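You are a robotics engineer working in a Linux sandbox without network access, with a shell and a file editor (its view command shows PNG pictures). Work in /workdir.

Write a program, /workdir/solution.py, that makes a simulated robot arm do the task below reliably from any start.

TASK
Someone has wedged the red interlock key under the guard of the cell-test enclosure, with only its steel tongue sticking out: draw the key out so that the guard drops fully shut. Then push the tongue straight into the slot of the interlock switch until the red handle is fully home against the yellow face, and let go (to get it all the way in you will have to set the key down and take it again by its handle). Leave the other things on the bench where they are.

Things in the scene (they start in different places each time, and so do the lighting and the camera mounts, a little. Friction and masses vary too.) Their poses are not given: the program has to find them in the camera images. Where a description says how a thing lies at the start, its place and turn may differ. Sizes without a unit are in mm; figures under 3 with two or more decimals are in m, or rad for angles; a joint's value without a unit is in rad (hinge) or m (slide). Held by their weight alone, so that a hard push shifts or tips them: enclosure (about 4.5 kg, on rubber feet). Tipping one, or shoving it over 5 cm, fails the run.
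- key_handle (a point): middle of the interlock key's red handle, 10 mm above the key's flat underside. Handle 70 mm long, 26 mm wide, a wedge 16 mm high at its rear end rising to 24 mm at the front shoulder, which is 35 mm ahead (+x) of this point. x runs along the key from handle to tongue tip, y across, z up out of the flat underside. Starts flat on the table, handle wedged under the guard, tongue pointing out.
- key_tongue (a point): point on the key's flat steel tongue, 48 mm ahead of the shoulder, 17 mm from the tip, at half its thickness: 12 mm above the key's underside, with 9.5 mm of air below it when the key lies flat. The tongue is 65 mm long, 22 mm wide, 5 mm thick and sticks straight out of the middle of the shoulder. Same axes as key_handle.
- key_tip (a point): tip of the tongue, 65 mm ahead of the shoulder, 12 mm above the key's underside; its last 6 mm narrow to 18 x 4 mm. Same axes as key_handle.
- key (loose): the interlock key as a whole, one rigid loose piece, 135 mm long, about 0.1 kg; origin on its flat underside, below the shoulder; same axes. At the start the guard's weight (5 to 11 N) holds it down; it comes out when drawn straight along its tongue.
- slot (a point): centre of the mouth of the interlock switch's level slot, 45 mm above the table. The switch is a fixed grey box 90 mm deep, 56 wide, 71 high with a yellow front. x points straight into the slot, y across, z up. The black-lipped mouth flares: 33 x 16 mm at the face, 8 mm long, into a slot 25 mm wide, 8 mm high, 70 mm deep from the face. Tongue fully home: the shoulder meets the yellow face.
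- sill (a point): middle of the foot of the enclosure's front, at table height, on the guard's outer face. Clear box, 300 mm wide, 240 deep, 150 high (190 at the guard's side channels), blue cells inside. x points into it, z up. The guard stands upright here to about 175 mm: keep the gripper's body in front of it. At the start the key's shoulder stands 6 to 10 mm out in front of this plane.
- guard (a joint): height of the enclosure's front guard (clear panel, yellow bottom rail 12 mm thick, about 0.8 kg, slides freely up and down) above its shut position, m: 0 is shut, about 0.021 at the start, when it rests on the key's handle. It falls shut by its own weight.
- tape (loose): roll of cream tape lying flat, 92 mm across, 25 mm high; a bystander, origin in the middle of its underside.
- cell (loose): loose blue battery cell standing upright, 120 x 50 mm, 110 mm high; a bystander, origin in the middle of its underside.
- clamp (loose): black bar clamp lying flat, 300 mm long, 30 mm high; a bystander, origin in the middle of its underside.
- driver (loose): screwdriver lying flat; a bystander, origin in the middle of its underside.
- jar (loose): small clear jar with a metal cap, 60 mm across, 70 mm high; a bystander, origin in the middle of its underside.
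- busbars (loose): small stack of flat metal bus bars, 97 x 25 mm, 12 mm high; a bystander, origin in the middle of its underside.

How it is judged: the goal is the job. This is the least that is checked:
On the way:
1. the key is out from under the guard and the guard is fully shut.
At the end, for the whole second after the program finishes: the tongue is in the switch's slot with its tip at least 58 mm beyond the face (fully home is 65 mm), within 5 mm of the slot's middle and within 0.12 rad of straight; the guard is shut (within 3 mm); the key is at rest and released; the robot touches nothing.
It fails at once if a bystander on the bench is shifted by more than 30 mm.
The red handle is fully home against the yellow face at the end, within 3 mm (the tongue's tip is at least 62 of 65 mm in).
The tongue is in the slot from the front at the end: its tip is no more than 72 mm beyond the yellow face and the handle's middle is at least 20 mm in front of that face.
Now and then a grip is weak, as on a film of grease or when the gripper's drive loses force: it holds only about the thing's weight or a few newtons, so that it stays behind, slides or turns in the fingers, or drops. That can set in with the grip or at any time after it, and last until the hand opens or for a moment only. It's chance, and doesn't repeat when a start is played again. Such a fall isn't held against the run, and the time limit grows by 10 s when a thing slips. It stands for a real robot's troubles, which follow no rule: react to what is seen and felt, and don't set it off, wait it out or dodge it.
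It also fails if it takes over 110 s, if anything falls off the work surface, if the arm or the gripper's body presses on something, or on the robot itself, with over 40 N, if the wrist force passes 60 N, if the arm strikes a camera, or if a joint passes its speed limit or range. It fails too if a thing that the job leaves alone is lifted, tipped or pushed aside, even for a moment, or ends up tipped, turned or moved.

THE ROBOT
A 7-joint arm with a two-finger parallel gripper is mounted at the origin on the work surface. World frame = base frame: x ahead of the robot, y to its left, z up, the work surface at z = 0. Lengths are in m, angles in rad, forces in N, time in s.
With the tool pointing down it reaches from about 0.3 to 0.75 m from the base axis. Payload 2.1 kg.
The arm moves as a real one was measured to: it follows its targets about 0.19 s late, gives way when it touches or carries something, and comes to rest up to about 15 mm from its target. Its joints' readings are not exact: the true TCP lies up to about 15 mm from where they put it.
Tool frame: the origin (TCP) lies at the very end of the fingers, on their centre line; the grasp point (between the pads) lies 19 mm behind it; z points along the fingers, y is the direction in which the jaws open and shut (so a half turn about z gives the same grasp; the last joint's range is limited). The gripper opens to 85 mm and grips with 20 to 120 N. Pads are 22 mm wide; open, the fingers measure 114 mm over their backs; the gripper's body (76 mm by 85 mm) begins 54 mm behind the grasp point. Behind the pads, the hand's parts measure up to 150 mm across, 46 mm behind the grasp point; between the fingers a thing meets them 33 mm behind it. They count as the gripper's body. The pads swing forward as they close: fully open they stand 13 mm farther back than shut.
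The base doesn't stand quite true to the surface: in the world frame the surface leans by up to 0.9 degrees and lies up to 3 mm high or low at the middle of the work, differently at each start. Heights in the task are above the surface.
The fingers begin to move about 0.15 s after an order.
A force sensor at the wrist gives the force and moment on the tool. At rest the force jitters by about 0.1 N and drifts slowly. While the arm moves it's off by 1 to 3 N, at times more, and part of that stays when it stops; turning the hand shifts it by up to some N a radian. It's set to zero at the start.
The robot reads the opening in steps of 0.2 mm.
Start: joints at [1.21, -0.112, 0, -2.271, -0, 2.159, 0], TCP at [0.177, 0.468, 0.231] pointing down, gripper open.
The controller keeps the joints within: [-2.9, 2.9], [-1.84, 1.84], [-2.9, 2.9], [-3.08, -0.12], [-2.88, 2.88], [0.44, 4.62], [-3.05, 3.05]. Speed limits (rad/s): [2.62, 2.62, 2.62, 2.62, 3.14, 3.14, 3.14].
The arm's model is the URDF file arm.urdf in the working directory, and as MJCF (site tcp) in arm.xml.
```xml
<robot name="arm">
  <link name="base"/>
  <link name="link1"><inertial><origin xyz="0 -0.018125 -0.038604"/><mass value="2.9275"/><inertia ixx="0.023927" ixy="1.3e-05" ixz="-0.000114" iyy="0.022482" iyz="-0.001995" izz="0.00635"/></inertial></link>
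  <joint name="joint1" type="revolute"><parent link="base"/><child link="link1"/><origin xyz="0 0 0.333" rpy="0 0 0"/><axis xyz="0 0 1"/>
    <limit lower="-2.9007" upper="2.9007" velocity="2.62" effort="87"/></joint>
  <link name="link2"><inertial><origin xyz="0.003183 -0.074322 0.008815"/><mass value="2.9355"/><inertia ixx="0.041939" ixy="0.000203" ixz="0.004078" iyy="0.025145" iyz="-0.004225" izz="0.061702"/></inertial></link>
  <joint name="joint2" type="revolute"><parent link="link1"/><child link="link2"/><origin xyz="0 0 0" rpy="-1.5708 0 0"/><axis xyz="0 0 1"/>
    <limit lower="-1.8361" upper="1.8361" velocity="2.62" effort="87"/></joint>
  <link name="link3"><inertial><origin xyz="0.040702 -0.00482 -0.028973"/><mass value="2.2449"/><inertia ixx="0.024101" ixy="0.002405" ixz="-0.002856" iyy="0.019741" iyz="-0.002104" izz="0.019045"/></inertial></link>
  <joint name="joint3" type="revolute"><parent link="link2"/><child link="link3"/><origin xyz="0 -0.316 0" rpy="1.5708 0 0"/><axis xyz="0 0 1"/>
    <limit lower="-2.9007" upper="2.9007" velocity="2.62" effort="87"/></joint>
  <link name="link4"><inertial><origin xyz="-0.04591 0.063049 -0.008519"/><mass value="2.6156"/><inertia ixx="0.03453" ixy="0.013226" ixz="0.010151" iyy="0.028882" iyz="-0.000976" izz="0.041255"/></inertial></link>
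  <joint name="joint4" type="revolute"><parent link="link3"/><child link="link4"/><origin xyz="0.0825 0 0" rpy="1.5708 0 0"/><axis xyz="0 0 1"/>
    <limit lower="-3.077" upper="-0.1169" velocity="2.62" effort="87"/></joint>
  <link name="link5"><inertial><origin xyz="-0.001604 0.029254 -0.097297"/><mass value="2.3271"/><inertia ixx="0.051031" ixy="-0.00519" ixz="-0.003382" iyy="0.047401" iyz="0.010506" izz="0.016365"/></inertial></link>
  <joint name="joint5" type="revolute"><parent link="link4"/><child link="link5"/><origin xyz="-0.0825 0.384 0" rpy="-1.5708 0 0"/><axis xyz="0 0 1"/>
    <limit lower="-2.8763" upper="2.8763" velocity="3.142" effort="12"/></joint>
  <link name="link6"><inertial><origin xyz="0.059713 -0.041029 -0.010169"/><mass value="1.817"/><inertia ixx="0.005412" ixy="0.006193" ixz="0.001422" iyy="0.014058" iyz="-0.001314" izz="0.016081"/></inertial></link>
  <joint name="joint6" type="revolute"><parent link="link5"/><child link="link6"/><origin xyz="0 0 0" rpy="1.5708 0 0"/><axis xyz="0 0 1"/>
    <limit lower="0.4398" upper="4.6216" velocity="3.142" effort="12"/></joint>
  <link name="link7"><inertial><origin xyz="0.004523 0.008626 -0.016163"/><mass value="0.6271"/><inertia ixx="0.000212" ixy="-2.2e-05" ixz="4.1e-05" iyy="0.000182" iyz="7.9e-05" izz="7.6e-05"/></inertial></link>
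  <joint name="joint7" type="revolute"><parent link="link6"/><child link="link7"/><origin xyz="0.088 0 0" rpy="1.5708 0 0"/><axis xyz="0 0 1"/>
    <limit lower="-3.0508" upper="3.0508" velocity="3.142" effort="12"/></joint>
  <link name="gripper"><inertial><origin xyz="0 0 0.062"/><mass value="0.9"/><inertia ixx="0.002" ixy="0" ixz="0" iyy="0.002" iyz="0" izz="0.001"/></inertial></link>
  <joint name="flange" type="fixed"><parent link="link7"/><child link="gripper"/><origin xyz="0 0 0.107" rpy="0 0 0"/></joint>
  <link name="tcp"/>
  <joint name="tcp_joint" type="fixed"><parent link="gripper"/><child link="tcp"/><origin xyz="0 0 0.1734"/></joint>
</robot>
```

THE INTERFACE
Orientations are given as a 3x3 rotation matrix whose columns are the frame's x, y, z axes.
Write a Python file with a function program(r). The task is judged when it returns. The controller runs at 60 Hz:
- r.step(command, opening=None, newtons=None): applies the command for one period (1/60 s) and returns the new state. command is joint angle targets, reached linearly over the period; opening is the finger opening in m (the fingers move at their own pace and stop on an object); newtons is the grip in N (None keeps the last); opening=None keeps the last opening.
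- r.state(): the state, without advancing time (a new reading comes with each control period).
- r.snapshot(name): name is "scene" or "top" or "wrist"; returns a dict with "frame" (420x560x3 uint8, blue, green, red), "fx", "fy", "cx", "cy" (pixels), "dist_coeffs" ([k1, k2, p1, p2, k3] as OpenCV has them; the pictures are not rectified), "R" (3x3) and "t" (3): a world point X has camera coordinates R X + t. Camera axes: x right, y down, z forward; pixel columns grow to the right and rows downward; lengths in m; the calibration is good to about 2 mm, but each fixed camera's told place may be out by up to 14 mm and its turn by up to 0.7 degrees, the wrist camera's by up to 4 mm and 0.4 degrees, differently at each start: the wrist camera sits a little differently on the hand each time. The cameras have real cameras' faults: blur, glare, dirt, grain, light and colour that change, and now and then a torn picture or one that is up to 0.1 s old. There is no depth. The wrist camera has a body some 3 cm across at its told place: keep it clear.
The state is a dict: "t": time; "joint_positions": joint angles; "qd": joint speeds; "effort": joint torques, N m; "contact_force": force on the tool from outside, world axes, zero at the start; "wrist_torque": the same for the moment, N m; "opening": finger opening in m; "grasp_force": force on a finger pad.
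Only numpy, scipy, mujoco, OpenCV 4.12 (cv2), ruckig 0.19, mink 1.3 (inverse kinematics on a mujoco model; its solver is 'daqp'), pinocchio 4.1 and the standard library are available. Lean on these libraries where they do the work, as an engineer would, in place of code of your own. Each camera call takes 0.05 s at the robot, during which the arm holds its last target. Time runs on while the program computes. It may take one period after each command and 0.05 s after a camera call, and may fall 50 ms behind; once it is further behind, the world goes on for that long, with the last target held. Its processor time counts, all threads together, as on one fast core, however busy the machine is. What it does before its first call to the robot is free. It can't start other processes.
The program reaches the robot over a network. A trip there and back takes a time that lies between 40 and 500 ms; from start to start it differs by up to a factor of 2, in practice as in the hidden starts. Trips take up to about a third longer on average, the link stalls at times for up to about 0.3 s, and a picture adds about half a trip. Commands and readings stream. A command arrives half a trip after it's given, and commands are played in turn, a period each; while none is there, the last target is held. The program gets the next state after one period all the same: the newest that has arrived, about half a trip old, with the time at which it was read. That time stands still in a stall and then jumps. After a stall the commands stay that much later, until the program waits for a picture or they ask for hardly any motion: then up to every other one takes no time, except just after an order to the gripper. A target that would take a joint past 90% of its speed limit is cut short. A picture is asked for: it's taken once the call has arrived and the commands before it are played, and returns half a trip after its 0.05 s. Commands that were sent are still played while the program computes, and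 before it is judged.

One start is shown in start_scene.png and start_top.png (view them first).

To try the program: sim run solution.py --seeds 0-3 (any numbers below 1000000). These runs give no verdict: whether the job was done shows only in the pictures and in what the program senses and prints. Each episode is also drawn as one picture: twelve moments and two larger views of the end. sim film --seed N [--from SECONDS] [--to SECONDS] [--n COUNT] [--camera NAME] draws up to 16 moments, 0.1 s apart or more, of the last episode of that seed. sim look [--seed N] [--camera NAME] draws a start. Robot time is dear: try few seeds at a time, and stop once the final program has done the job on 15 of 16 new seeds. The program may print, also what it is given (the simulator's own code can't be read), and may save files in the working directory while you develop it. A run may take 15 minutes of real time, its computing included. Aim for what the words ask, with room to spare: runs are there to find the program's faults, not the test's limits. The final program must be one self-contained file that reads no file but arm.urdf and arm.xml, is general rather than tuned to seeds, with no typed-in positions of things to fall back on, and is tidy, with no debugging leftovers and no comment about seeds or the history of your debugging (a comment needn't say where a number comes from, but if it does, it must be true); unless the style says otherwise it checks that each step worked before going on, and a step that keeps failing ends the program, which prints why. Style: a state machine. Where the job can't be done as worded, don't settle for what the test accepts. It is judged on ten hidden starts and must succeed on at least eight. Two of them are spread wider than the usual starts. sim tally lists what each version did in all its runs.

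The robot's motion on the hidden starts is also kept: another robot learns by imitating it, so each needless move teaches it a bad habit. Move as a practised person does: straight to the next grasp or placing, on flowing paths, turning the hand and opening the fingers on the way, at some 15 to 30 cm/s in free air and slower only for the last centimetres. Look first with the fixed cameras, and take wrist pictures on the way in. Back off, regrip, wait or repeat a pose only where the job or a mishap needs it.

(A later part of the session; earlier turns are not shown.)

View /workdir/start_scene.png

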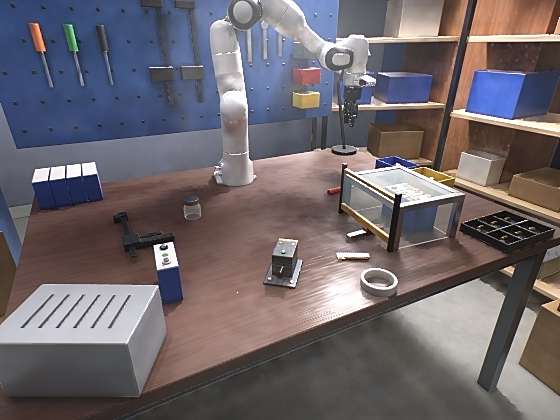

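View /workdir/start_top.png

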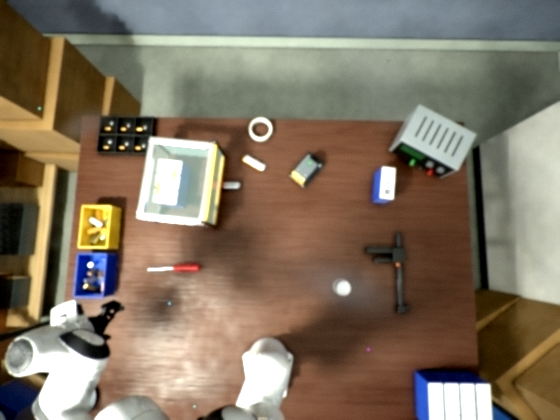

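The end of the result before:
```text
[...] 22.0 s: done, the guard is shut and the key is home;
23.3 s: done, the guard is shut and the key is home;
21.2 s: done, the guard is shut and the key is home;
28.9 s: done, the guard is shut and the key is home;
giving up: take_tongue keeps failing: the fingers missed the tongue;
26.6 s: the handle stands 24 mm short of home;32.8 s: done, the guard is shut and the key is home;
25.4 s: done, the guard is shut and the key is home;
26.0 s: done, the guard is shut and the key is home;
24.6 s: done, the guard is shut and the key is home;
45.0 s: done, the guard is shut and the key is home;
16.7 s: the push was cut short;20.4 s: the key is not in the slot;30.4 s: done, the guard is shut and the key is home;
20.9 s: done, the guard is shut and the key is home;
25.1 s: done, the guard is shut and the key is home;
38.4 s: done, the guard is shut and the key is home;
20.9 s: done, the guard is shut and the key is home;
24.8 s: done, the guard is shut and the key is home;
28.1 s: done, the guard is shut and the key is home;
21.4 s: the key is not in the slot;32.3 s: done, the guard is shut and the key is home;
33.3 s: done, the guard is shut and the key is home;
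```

```bash
cd /workdir && awk 'length>120{print FILENAME": "FNR}' solution.py; md5sum solution.py; sim run solution.py --seeds 1012-1015 | grep -v 'printed:'; sim run solution.py --seeds 1016-1019 | grep -v 'printed:'
```

```text
ce6ea256ce3be713e2e52c5f4e291c31  solution.py
seed 1012: ran (24.89 s, 0.47 s of it while the program computed)
  peaks (forces smoothed over 0.04 s; joint_speed as a share of its limit): {'wrist_N': 9.96, 'joint_speed': 0.31}
    7.3 s: the tongue slipped out of the fingers
    23.5 s: done, the guard is shut and the key is home
seed 1013: ran (22.04 s, 0.35 s of it while the program computed)
  peaks (forces smoothed over 0.04 s; joint_speed as a share of its limit): {'wrist_N': 6.28, 'joint_speed': 0.31}
    20.6 s: done, the guard is shut and the key is home
seed 1014: ran (23.65 s, 0.32 s of it while the program computed)
  peaks (forces smoothed over 0.04 s; joint_speed as a share of its limit): {'wrist_N': 5.69, 'joint_speed': 0.33}
    22.1 s: done, the guard is shut and the key is home
seed 1015: ran (21.71 s, 0.33 s of it while the program computed)
  peaks (forces smoothed over 0.04 s; joint_speed as a share of its limit): {'wrist_N': 6.71, 'joint_speed': 0.38}
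    20.3 s: done, the guard is shut and the key is home
seed 1012 drawn, picture: /workdir/pics/film_53_1012.png
seed 1013 drawn, picture: /workdir/pics/film_53_1013.png
seed 1014 drawn, picture: /workdir/pics/film_53_1014.png
seed 1015 drawn, picture: /workdir/pics/film_53_1015.png
4 run
seed 1016: ran (21.57 s, 0.31 s of it while the program computed)
  peaks (forces smoothed over 0.04 s; joint_speed as a share of its limit): {'wrist_N': 11.24, 'joint_speed': 0.34}
    20.1 s: done, the guard is shut and the key is home
seed 1017: ran (29.12 s, 0.43 s of it while the program computed)
  peaks (forces smoothed over 0.04 s; joint_speed as a share of its limit): {'wrist_N': 7.07, 'joint_speed': 0.29}
    8.5 s: the tongue slipped out of the fingers
    27.6 s: done, the guard is shut and the key is home
seed 1018: ran (20.86 s, 0.27 s of it while the program computed)
  peaks (forces smoothed over 0.04 s; joint_speed as a share of its limit): {'wrist_N': 6.52, 'joint_speed': 0.32}
    19.4 s: done, the guard is shut and the key is home
seed 1019: ran (21.47 s, 0.3 s of it while the program computed)
  peaks (forces smoothed over 0.04 s; joint_speed as a share of its limit): {'wrist_N': 7.95, 'joint_speed': 0.31}
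    20.0 s: done, the guard is shut and the key is home
seed 1016 drawn, picture: /workdir/pics/film_57_1016.png
seed 1017 drawn, picture: /workdir/pics/film_57_1017.png
seed 1018 drawn, picture: /workdir/pics/film_57_1018.png
seed 1019 drawn, picture: /workdir/pics/film_57_1019.png
4 run
```

```bash
cd /workdir && sim film --seed 1012 --from 6.4 --to 8.6 --n 8 --camera wrist; sim film --seed 1017 --from 7.4 --to 9.8 --n 8 --camera wrist; sim film --seed 1011 --from 11.3 --to 13.7 --n 8 --camera wrist; python -c "
import cv2,glob,os,numpy as np
f=sorted(glob.glob('pics/part_*'),key=os.path.getmtime)[-3:];print(f)
cv2.imwrite('pics/z.png',np.vstack([cv2.imread(x) for x in f]))"
```

View /workdir/pics/z.png

```text
picture: /workdir/pics/part_1_1012.png
picture: /workdir/pics/part_2_1017.png
picture: /workdir/pics/part_3_1011.png
['pics/part_1_1012.png', 'pics/part_2_1017.png', 'pics/part_3_1011.png']
```

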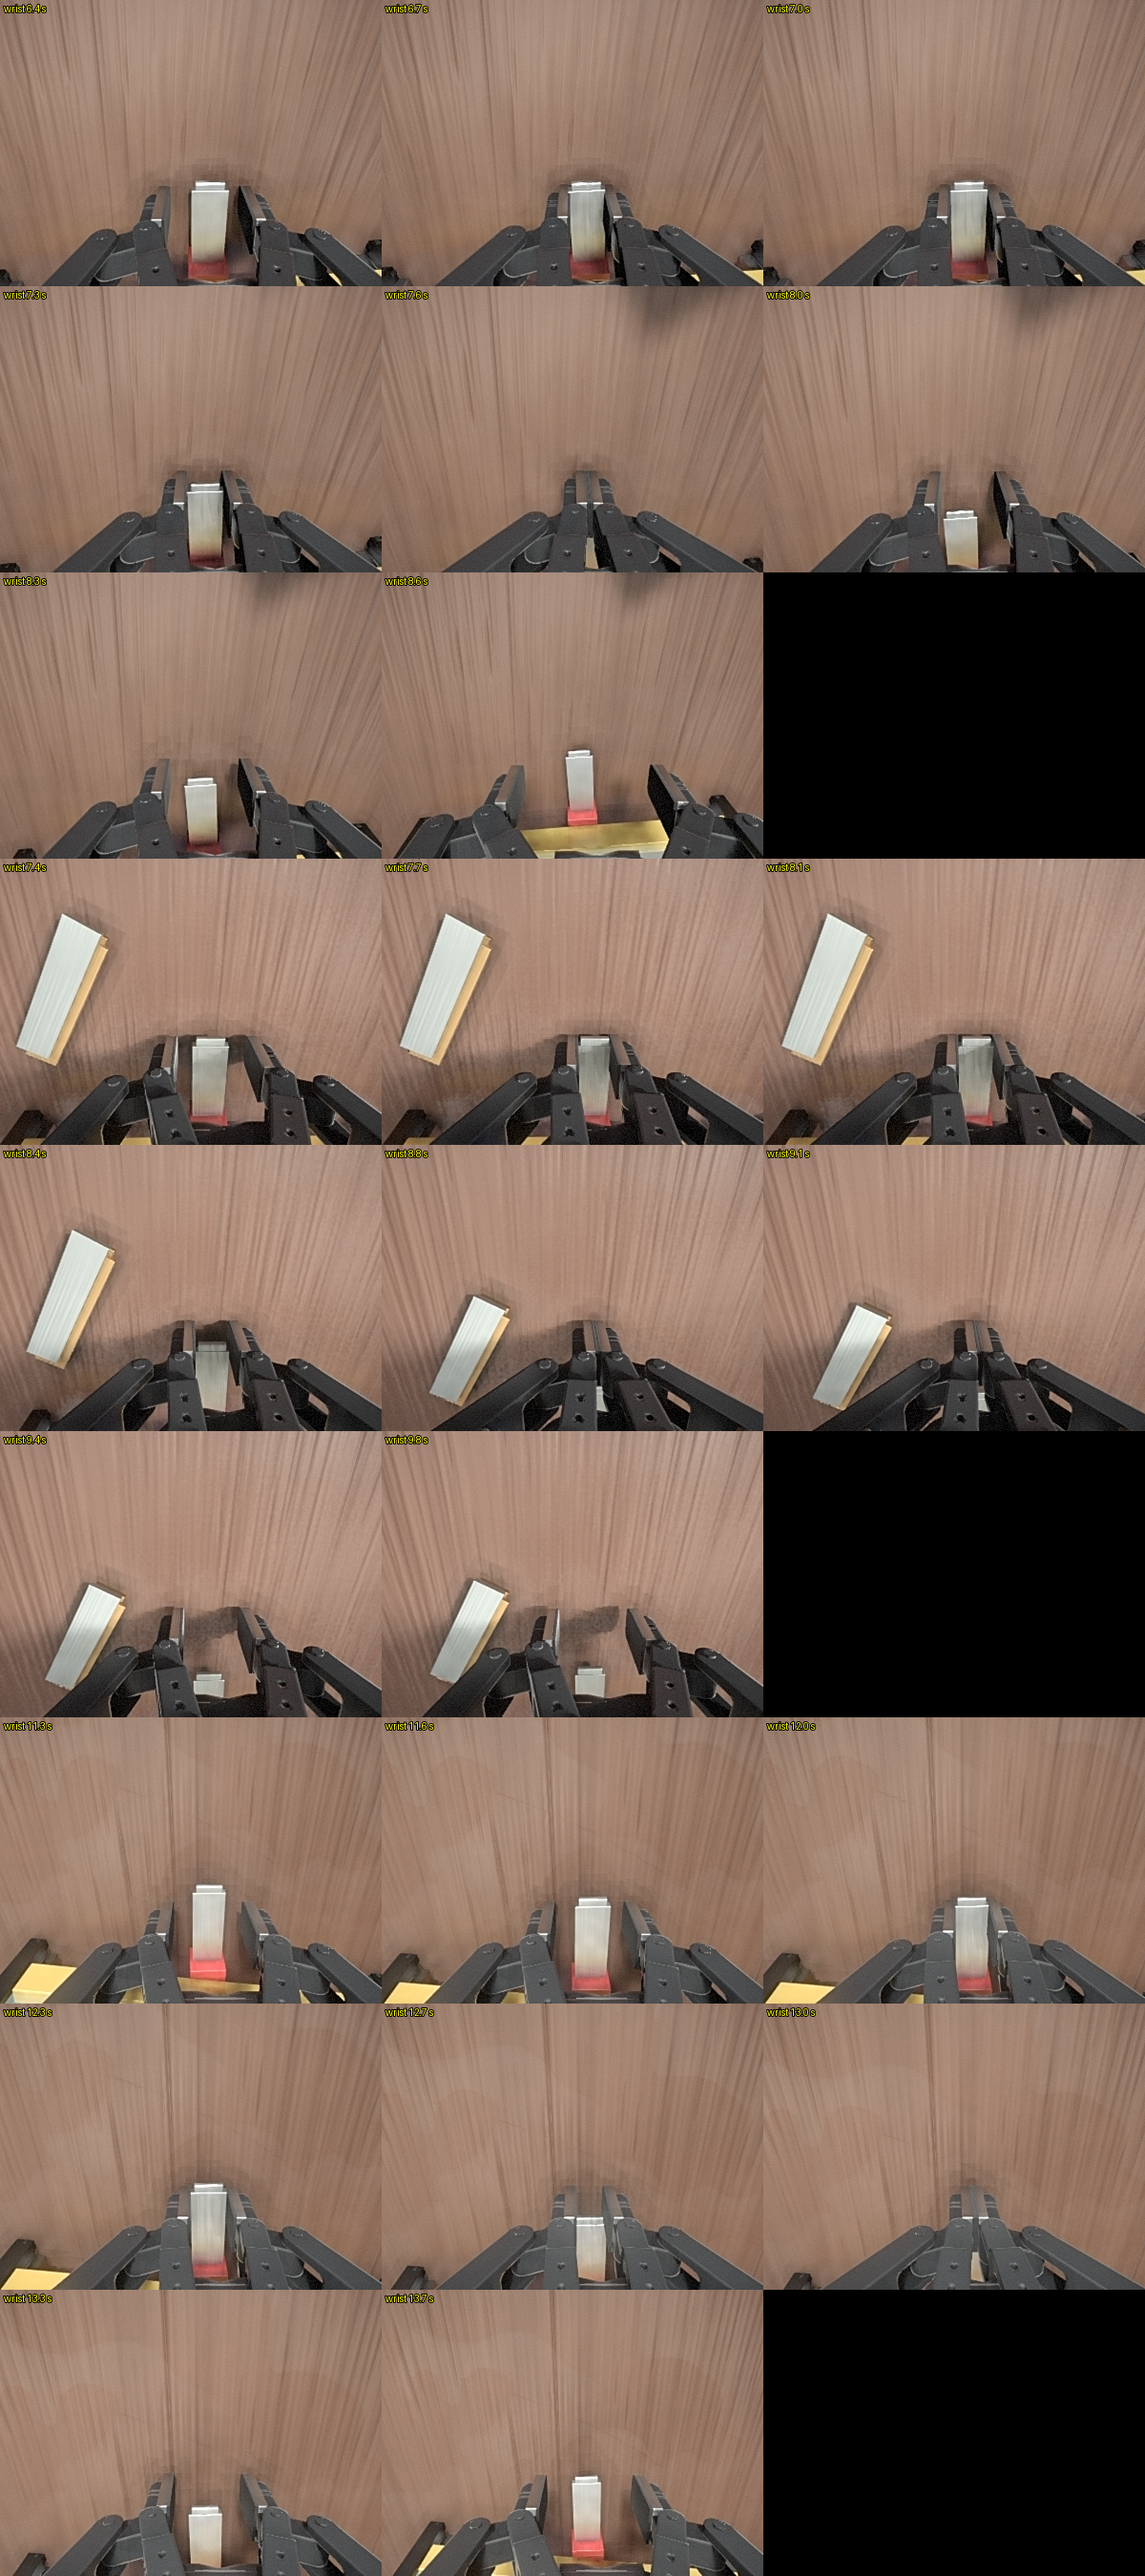

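```bash
cd /workdir && sim run solution.py --seeds 1020-1023 | grep -v 'printed:'; sim run solution.py --seeds 1024-1027 | grep -v 'printed:'
```

```text
seed 1020: ran (21.6 s, 0.33 s of it while the program computed)
  peaks (forces smoothed over 0.04 s; joint_speed as a share of its limit): {'wrist_N': 5.93, 'joint_speed': 0.31}
    20.1 s: done, the guard is shut and the key is home
seed 1021: ran (24.01 s, 0.32 s of it while the program computed)
  peaks (forces smoothed over 0.04 s; joint_speed as a share of its limit): {'wrist_N': 7.34, 'joint_speed': 0.27}
    22.4 s: done, the guard is shut and the key is home
seed 1022: ran (23.39 s, 0.32 s of it while the program computed)
  peaks (forces smoothed over 0.04 s; joint_speed as a share of its limit): {'wrist_N': 6.58, 'joint_speed': 0.37}
    21.9 s: done, the guard is shut and the key is home
seed 1023: ran (21.77 s, 0.33 s of it while the program computed)
  peaks (forces smoothed over 0.04 s; joint_speed as a share of its limit): {'wrist_N': 14.03, 'joint_speed': 0.28}
    20.3 s: done, the guard is shut and the key is home
seed 1020 drawn, picture: /workdir/pics/film_61_1020.png
seed 1021 drawn, picture: /workdir/pics/film_61_1021.png
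seed 1022 drawn, picture: /workdir/pics/film_61_1022.png
seed 1023 drawn, picture: /workdir/pics/film_61_1023.png
4 run
seed 1024: ran (24.14 s, 0.32 s of it while the program computed)
  peaks (forces smoothed over 0.04 s; joint_speed as a share of its limit): {'wrist_N': 15.09, 'joint_speed': 0.47}
    22.6 s: done, the guard is shut and the key is home
seed 1025: ran (29.45 s, 0.39 s of it while the program computed)
  peaks (forces smoothed over 0.04 s; joint_speed as a share of its limit): {'wrist_N': 7.75, 'joint_speed': 0.4}
    1.4 s: the fixed cameras leave the switch in doubt
    27.9 s: done, the guard is shut and the key is home
seed 1026: ran (30.37 s, 0.46 s of it while the program computed)
  peaks (forces smoothed over 0.04 s; joint_speed as a share of its limit): {'wrist_N': 14.83, 'joint_speed': 0.38}
    16.9 s: the key has turned in the fingers
    28.9 s: done, the guard is shut and the key is home
seed 1027: ran (27.41 s, 0.4 s of it while the program computed)
  peaks (forces smoothed over 0.04 s; joint_speed as a share of its limit): {'wrist_N': 5.42, 'joint_speed': 0.31}
    7.6 s: the tongue slipped out of the fingers
    25.9 s: done, the guard is shut and the key is home
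seed 1024 drawn, picture: /workdir/pics/film_65_1024.png
seed 1025 drawn, picture: /workdir/pics/film_65_1025.png
seed 1026 drawn, picture: /workdir/pics/film_65_1026.png
seed 1027 drawn, picture: /workdir/pics/film_65_1027.png
4 run
```

```bash
cd /workdir && cat > dev/final.py <<'EOF'
import cv2,glob,numpy as np,subprocess,re
W=[];D=[];S=[]
for s in range(1012,1028):
    im=cv2.imread(sorted(glob.glob(f'pics/film_*_{s}.png'))[-1]);w=im[675:975,170:470].copy();cv2.putText(w,str(s),(4,290),0,.7,(0,255,255),2);W.append(w)
    f=subprocess.run(f'sim film --seed {s} --n 2 --camera top',shell=True,capture_output=True,text=True).stdout.split()[-1]
    t=cv2.imread(f);h,wd=t.shape[:2];a,b=t[:,:wd//2],t[:,wd//2:]
    if s==1012:print(t.shape)
    g=lambda x:cv2.cvtColor(x,cv2.COLOR_BGR2GRAY)
    o=np.dstack([g(a),g(a),g(b)]);o=cv2.resize(o,(600,450))[100:400,80:520];o=np.clip(o*1.5,0,255).astype(np.uint8);cv2.putText(o,str(s),(4,20),0,.7,(0,255,255),2);D.append(o)
G=lambda L:np.vstack([np.hstack(L[i:i+4]) for i in range(0,16,4)])
cv2.imwrite('pics/ends.png',G(W));cv2.imwrite('pics/diffs.png',G(D))
EOF
python dev/final.py; sim film --seed 1026 --from 14.5 --to 20 --n 8 --camera wrist; sim tally | tail -15; md5sum solution.py
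```

View /workdir/pics/ends.png

View /workdir/pics/diffs.png

```text
(450, 1200, 3)
picture: /workdir/pics/part_20_1026.png
versions 1-5: 23 runs
version 6, dev/try_27369.py: 1 runs, on seeds 2; peak wrist force 18 N, highest fall 11 mm, largest shift of a thing to be left alone 0 mm
version 7, dev/try_8398.py: 1 runs, on seeds 4; peak wrist force 6 N, highest fall 23 mm, largest shift of a thing to be left alone 0 mm
version 8, dev/try_30668.py: 1 runs, on seeds 1; peak wrist force 6 N, highest fall 0 mm, largest shift of a thing to be left alone 0 mm
version 9, dev/try_31814.py: 2 runs, on seeds 121,148; peak wrist force 28 N, highest fall 1 mm, largest shift of a thing to be left alone 0 mm
version 10, dev/try_2055.py: 1 runs, on seeds 6; peak wrist force 8 N, highest fall 15 mm, largest shift of a thing to be left alone 0 mm
version 11, dev/try_3125.py: 3 runs, on seeds 11,121,148; peak wrist force 31 N, highest fall 8 mm, largest shift of a thing to be left alone 0 mm
version 12, dev/try_9363.py: 3 runs, on seeds 0,121,148; peak wrist force 15 N, highest fall 2 mm, largest shift of a thing to be left alone 0 mm
version 13, solution.py: 4 runs, on seeds 1000-1003; peak wrist force 7 N, highest fall 0 mm, largest shift of a thing to be left alone 0 mm
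version 14, dev/try_24838.py: 1 runs, on seeds 1000; peak wrist force 6 N, highest fall 18 mm, largest shift of a thing to be left alone 0 mm
version 15, solution.py: 8 runs, on seeds 1004-1011; peak wrist force 20 N, highest fall 1 mm, largest shift of a thing to be left alone 0 mm
version 16, dev/try_17163.py: 1 runs, on seeds 1004; peak wrist force 20 N, highest fall 1 mm, largest shift of a thing to be left alone 0 mm
version 17, solution.py as it stands: 16 runs, on seeds 1012-1027; peak wrist force 15 N, highest fall 1 mm, largest shift of a thing to be left alone 0 mm
ce6ea256ce3be713e2e52c5f4e291c31  solution.py
```

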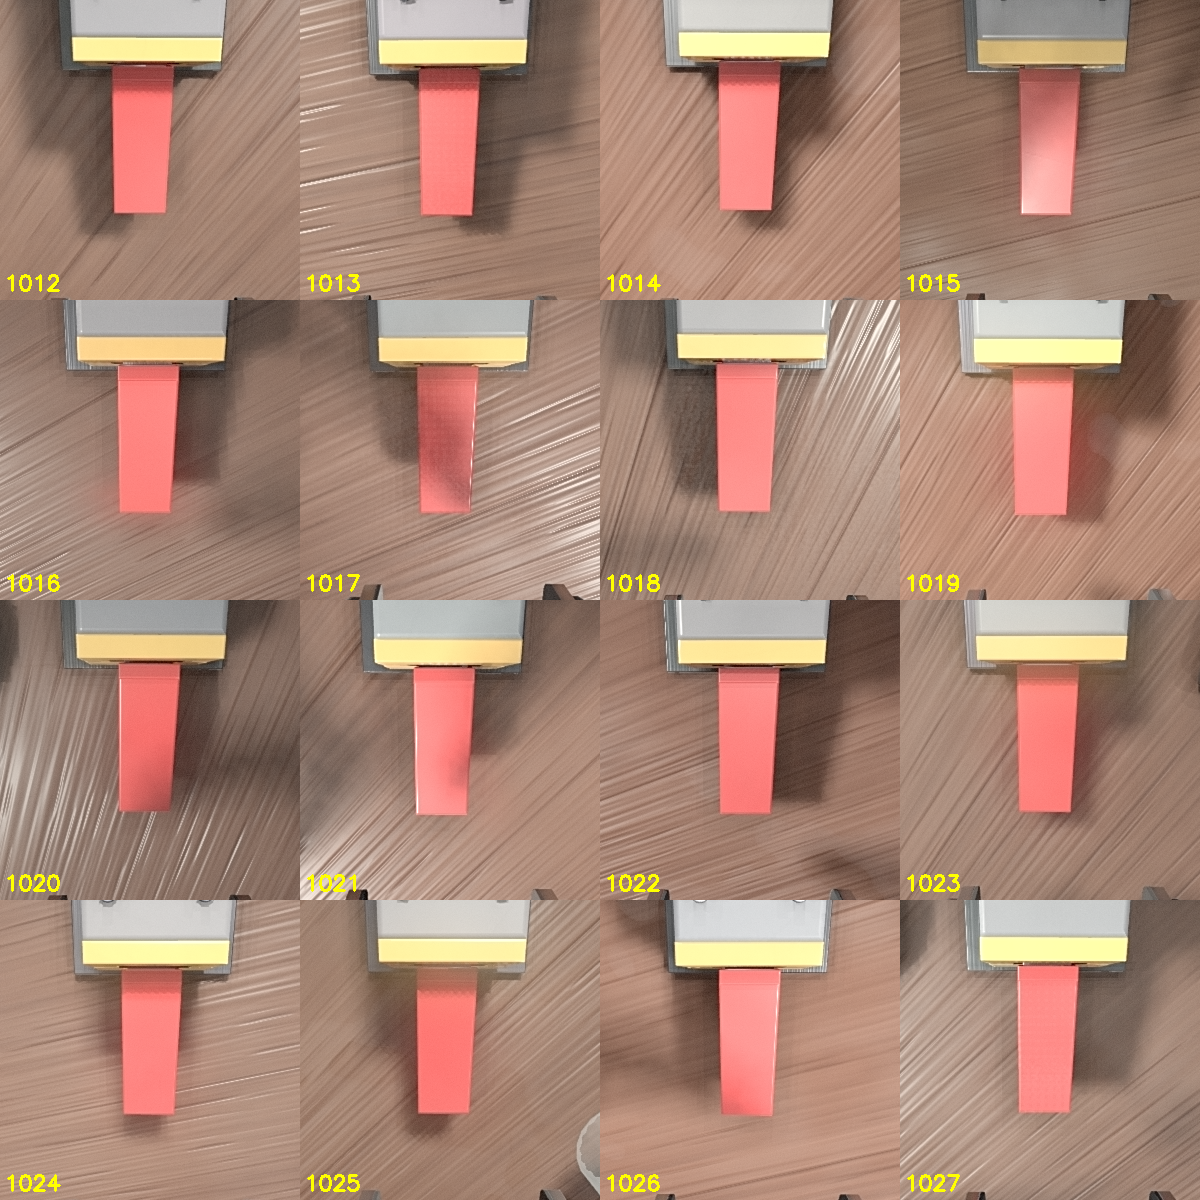

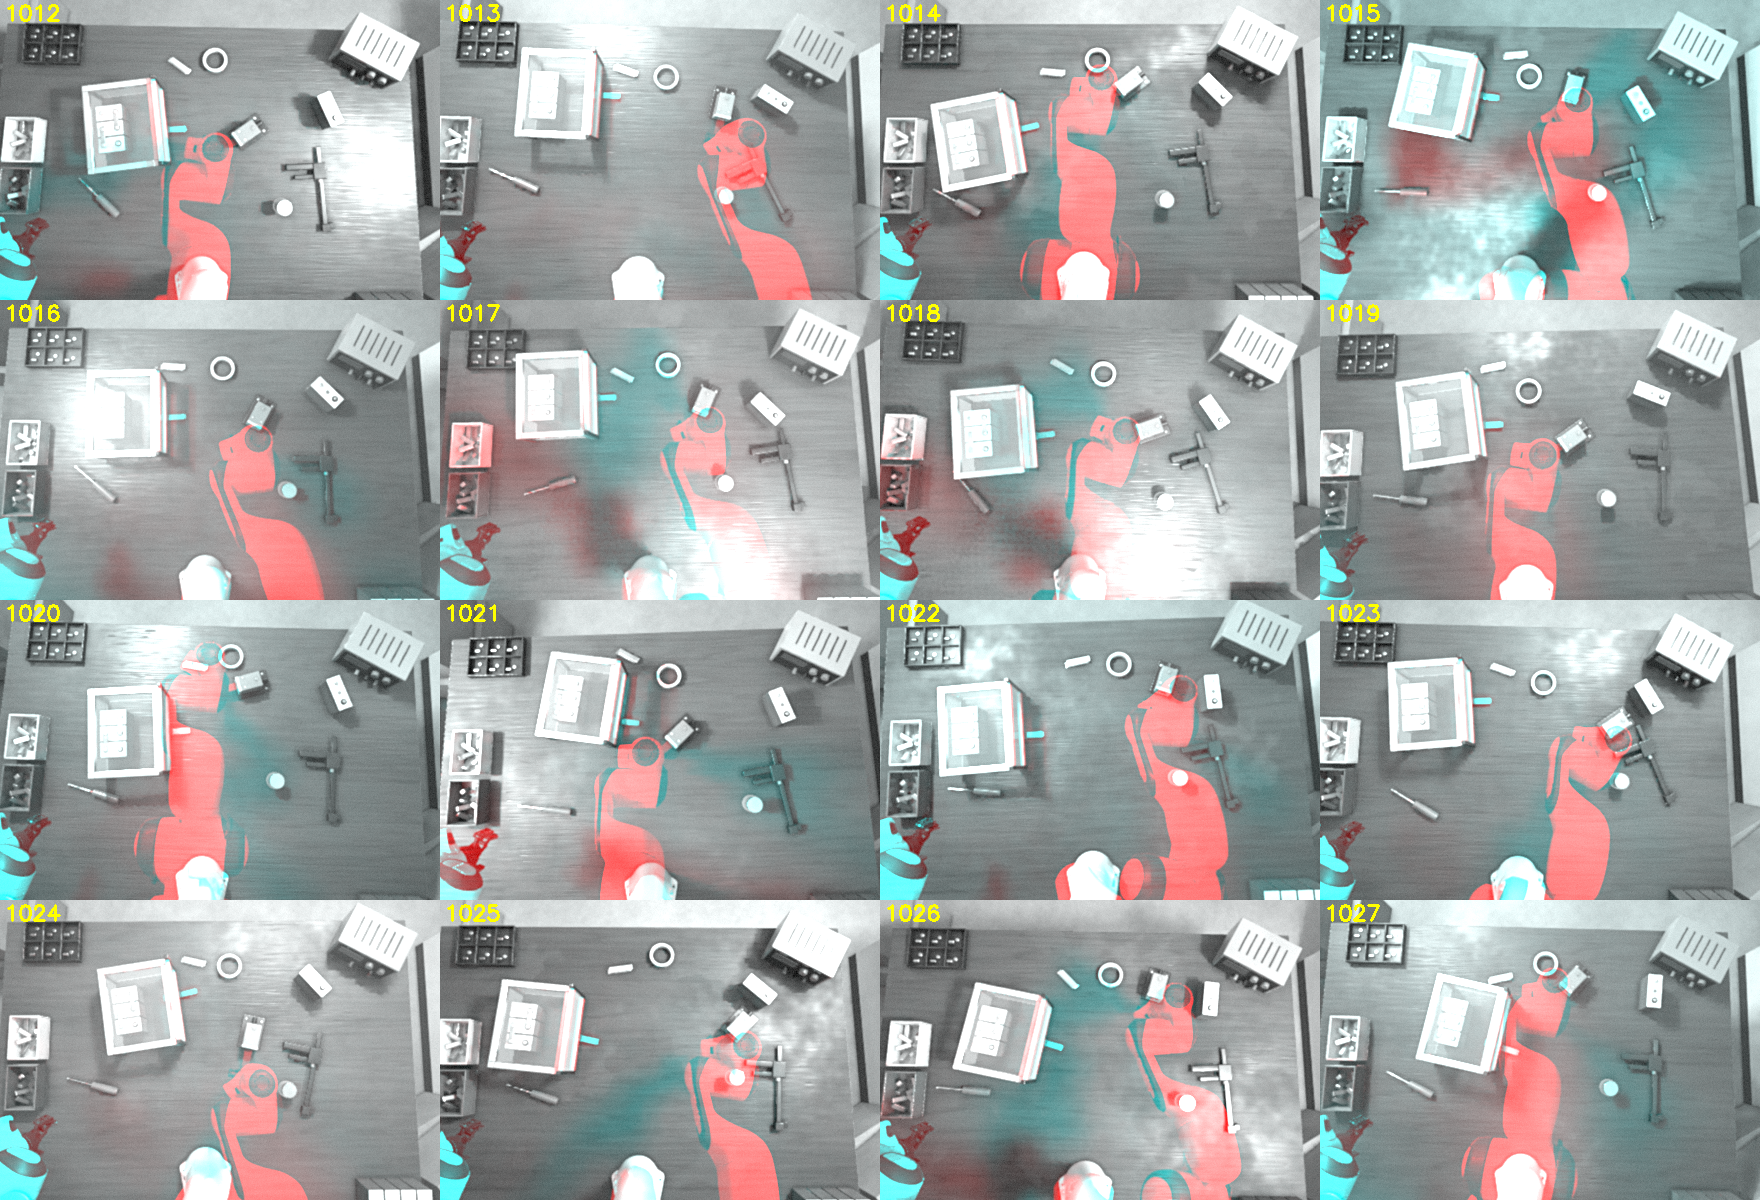

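View /workdir/pics/part_20_1026.png

```bash
cd /workdir && grep -nE 'open\(|from_xml|seed|debug|pickle' solution.py; grep -n '#' solution.py | cut -c1-150 | tail -40; python - <<'EOF'
import ast
t=ast.parse(open('solution.py').read())
names=[n.id for n in ast.walk(t) if isinstance(n,ast.Name) and isinstance(n.ctx,ast.Load)]+[n.attr for n in ast.walk(t) if isinstance(n,ast.Attribute) and isinstance(n.ctx,ast.Load)]
defs={n.name for n in ast.walk(t) if isinstance(n,(ast.FunctionDef,ast.ClassDef))}|{n.id for n in ast.walk(t) if isinstance(n,ast.Name) and isinstance(n.ctx,ast.Store)}|{n.attr for n in ast.walk(t) if isinstance(n,ast.Attribute) and isinstance(n.ctx,ast.Store)}
print(sorted(defs-set(names)))
EOF
```

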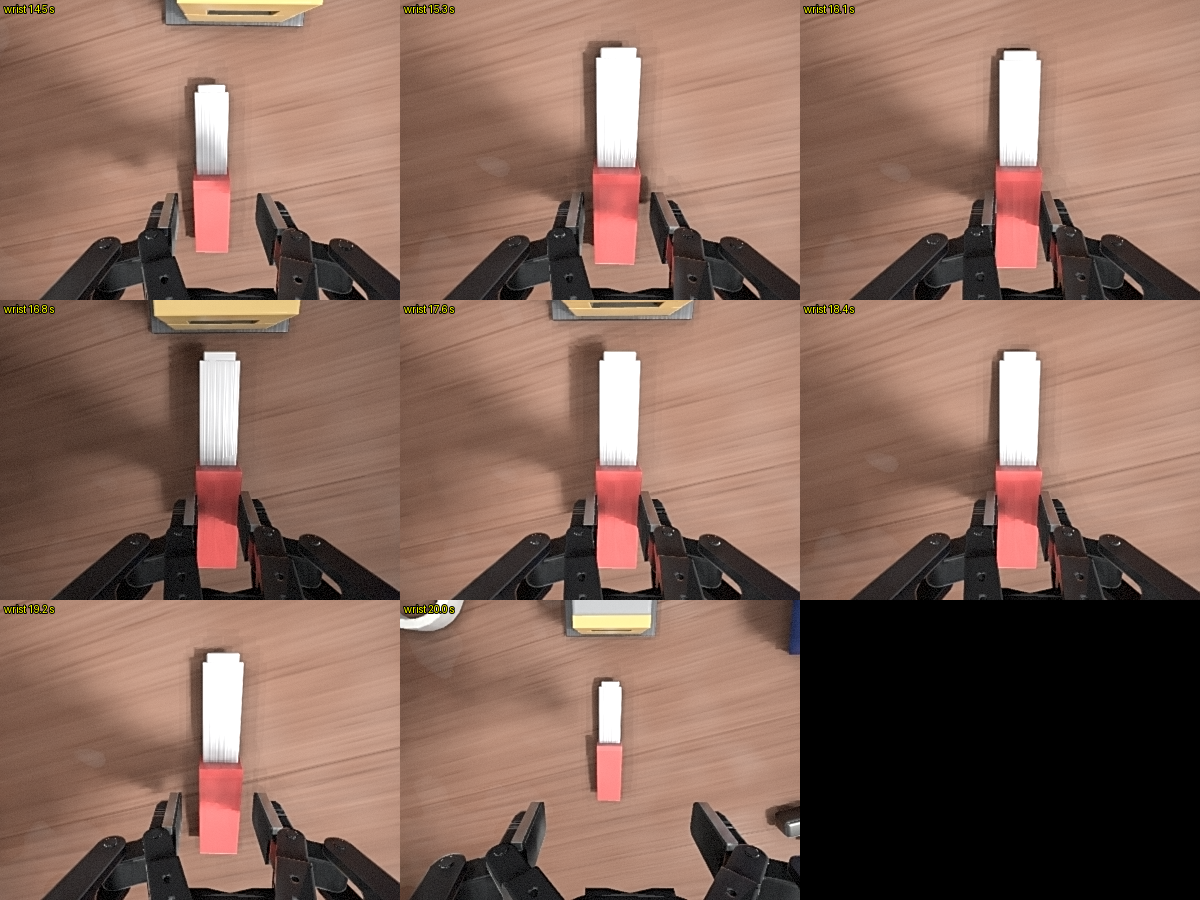

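```text
478:        self.model = mujoco.MjModel.from_xml_path("arm.xml")
83:    # Corner number = 4 * (x end) + 2 * (y end) + (z end); faces run anticlockwise.
134:        # Short edges get more than their share: they alone fix the place along the long ones.
158:# In pictures the handle's rear edge shows about 2 mm short of its full length.
166:# The switch, from the table below the middle of its face: front, body, lamp and base plate.
171:# The top of its yellow front, which shows about half a millimetre thicker than it is.
174:# The enclosure, from its sill, with the guard resting on the key.
179:# The open hand, from its TCP: fingers, their links and the palm.
185:# ------------------------------------------------------------------ vision
199:        frame = np.clip(frame, cv2.erode(frame, ring), cv2.dilate(frame, ring))  # removes stuck pixels
210:        # The maps are scaled so that a step of 1 is a clear edge, also in a washed-out picture.
213:        pink = (r - 2 * g + b) / (total * vivid)  # tells an overexposed handle from the orange wood
295:        # Colour ratios lean toward the darker side, so the raw colours give the exact place.
308:        # Bright things bloom: the last unknown moves every edge toward its darker side.
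346:    # Both shapes have a yellow bar above their origin, so only the yellowest spots are tried.
380:# ------------------------------------------------------------------ free space
416:        # Bystanders are greyer or brighter than the wood, and unlike glare they have sharp outlines.
426:        self.shift = np.zeros(2)  # from the top camera's frame to the arm's
437:# ------------------------------------------------------------------ arm
443:    opening: float | None = None  # ordered as the leg begins
444:    force: np.ndarray | tuple = (0, 0, 0)  # expected to be needed while it lasts
445:    loose: bool = False  # the yaw may fall short at the last joint's stop
446:    tilt: float = 0.0  # the least tilt of the elbow at its end
475:    TILTS = (0.0, 0.4, 0.6, 0.8, 0.92)  # swinging the elbow out takes the last joint off its stop
479:        self.model.jnt_limited[:] = False  # postures are checked against LOW and HIGH instead
566:    # Springs and dampers at the joints and at the flange, and the joints' friction and offsets.
571:    LEAD = 0.7  # share of the lag that is made up for
572:    METRIC = np.array([1, 1, 1, 0.2, 0.3, 0.3])  # m of path for each unit of the hand's coordinates
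585:        self.delay = 0.5  # from giving a command to reading its effect
645:            # Where the joints run faster than planned, as near the shoulder's dead point, the hand eases off.
698:# ------------------------------------------------------------------ the job
702:    SHARED = ("find_key", "push_in", "release", "inspect", "recover")  # on many paths, so allowed twice the tries
708:        # Where things are thought to be.
711:        self.trail = []  # where the key may have been left behind on its last way
713:        self.grasp = self.grasp_pitch = None  # from the key to the hand that holds it
731:    # -- states
875:        for _ in range(2):  # a picture may be torn
918:            arm.hold(arm.delay + 0.6, until=lambda: blocked() or not outside())  # the readings lag behind
943:        for _ in range(2):  # a picture may be torn
987:    # -- steps shared by the states
1065:    # -- planning
['_', 'compute_error', 'compute_jacobian', 'current_position', 'max_acceleration', 'max_jerk', 'max_velocity', 'program', 'target_position']
```

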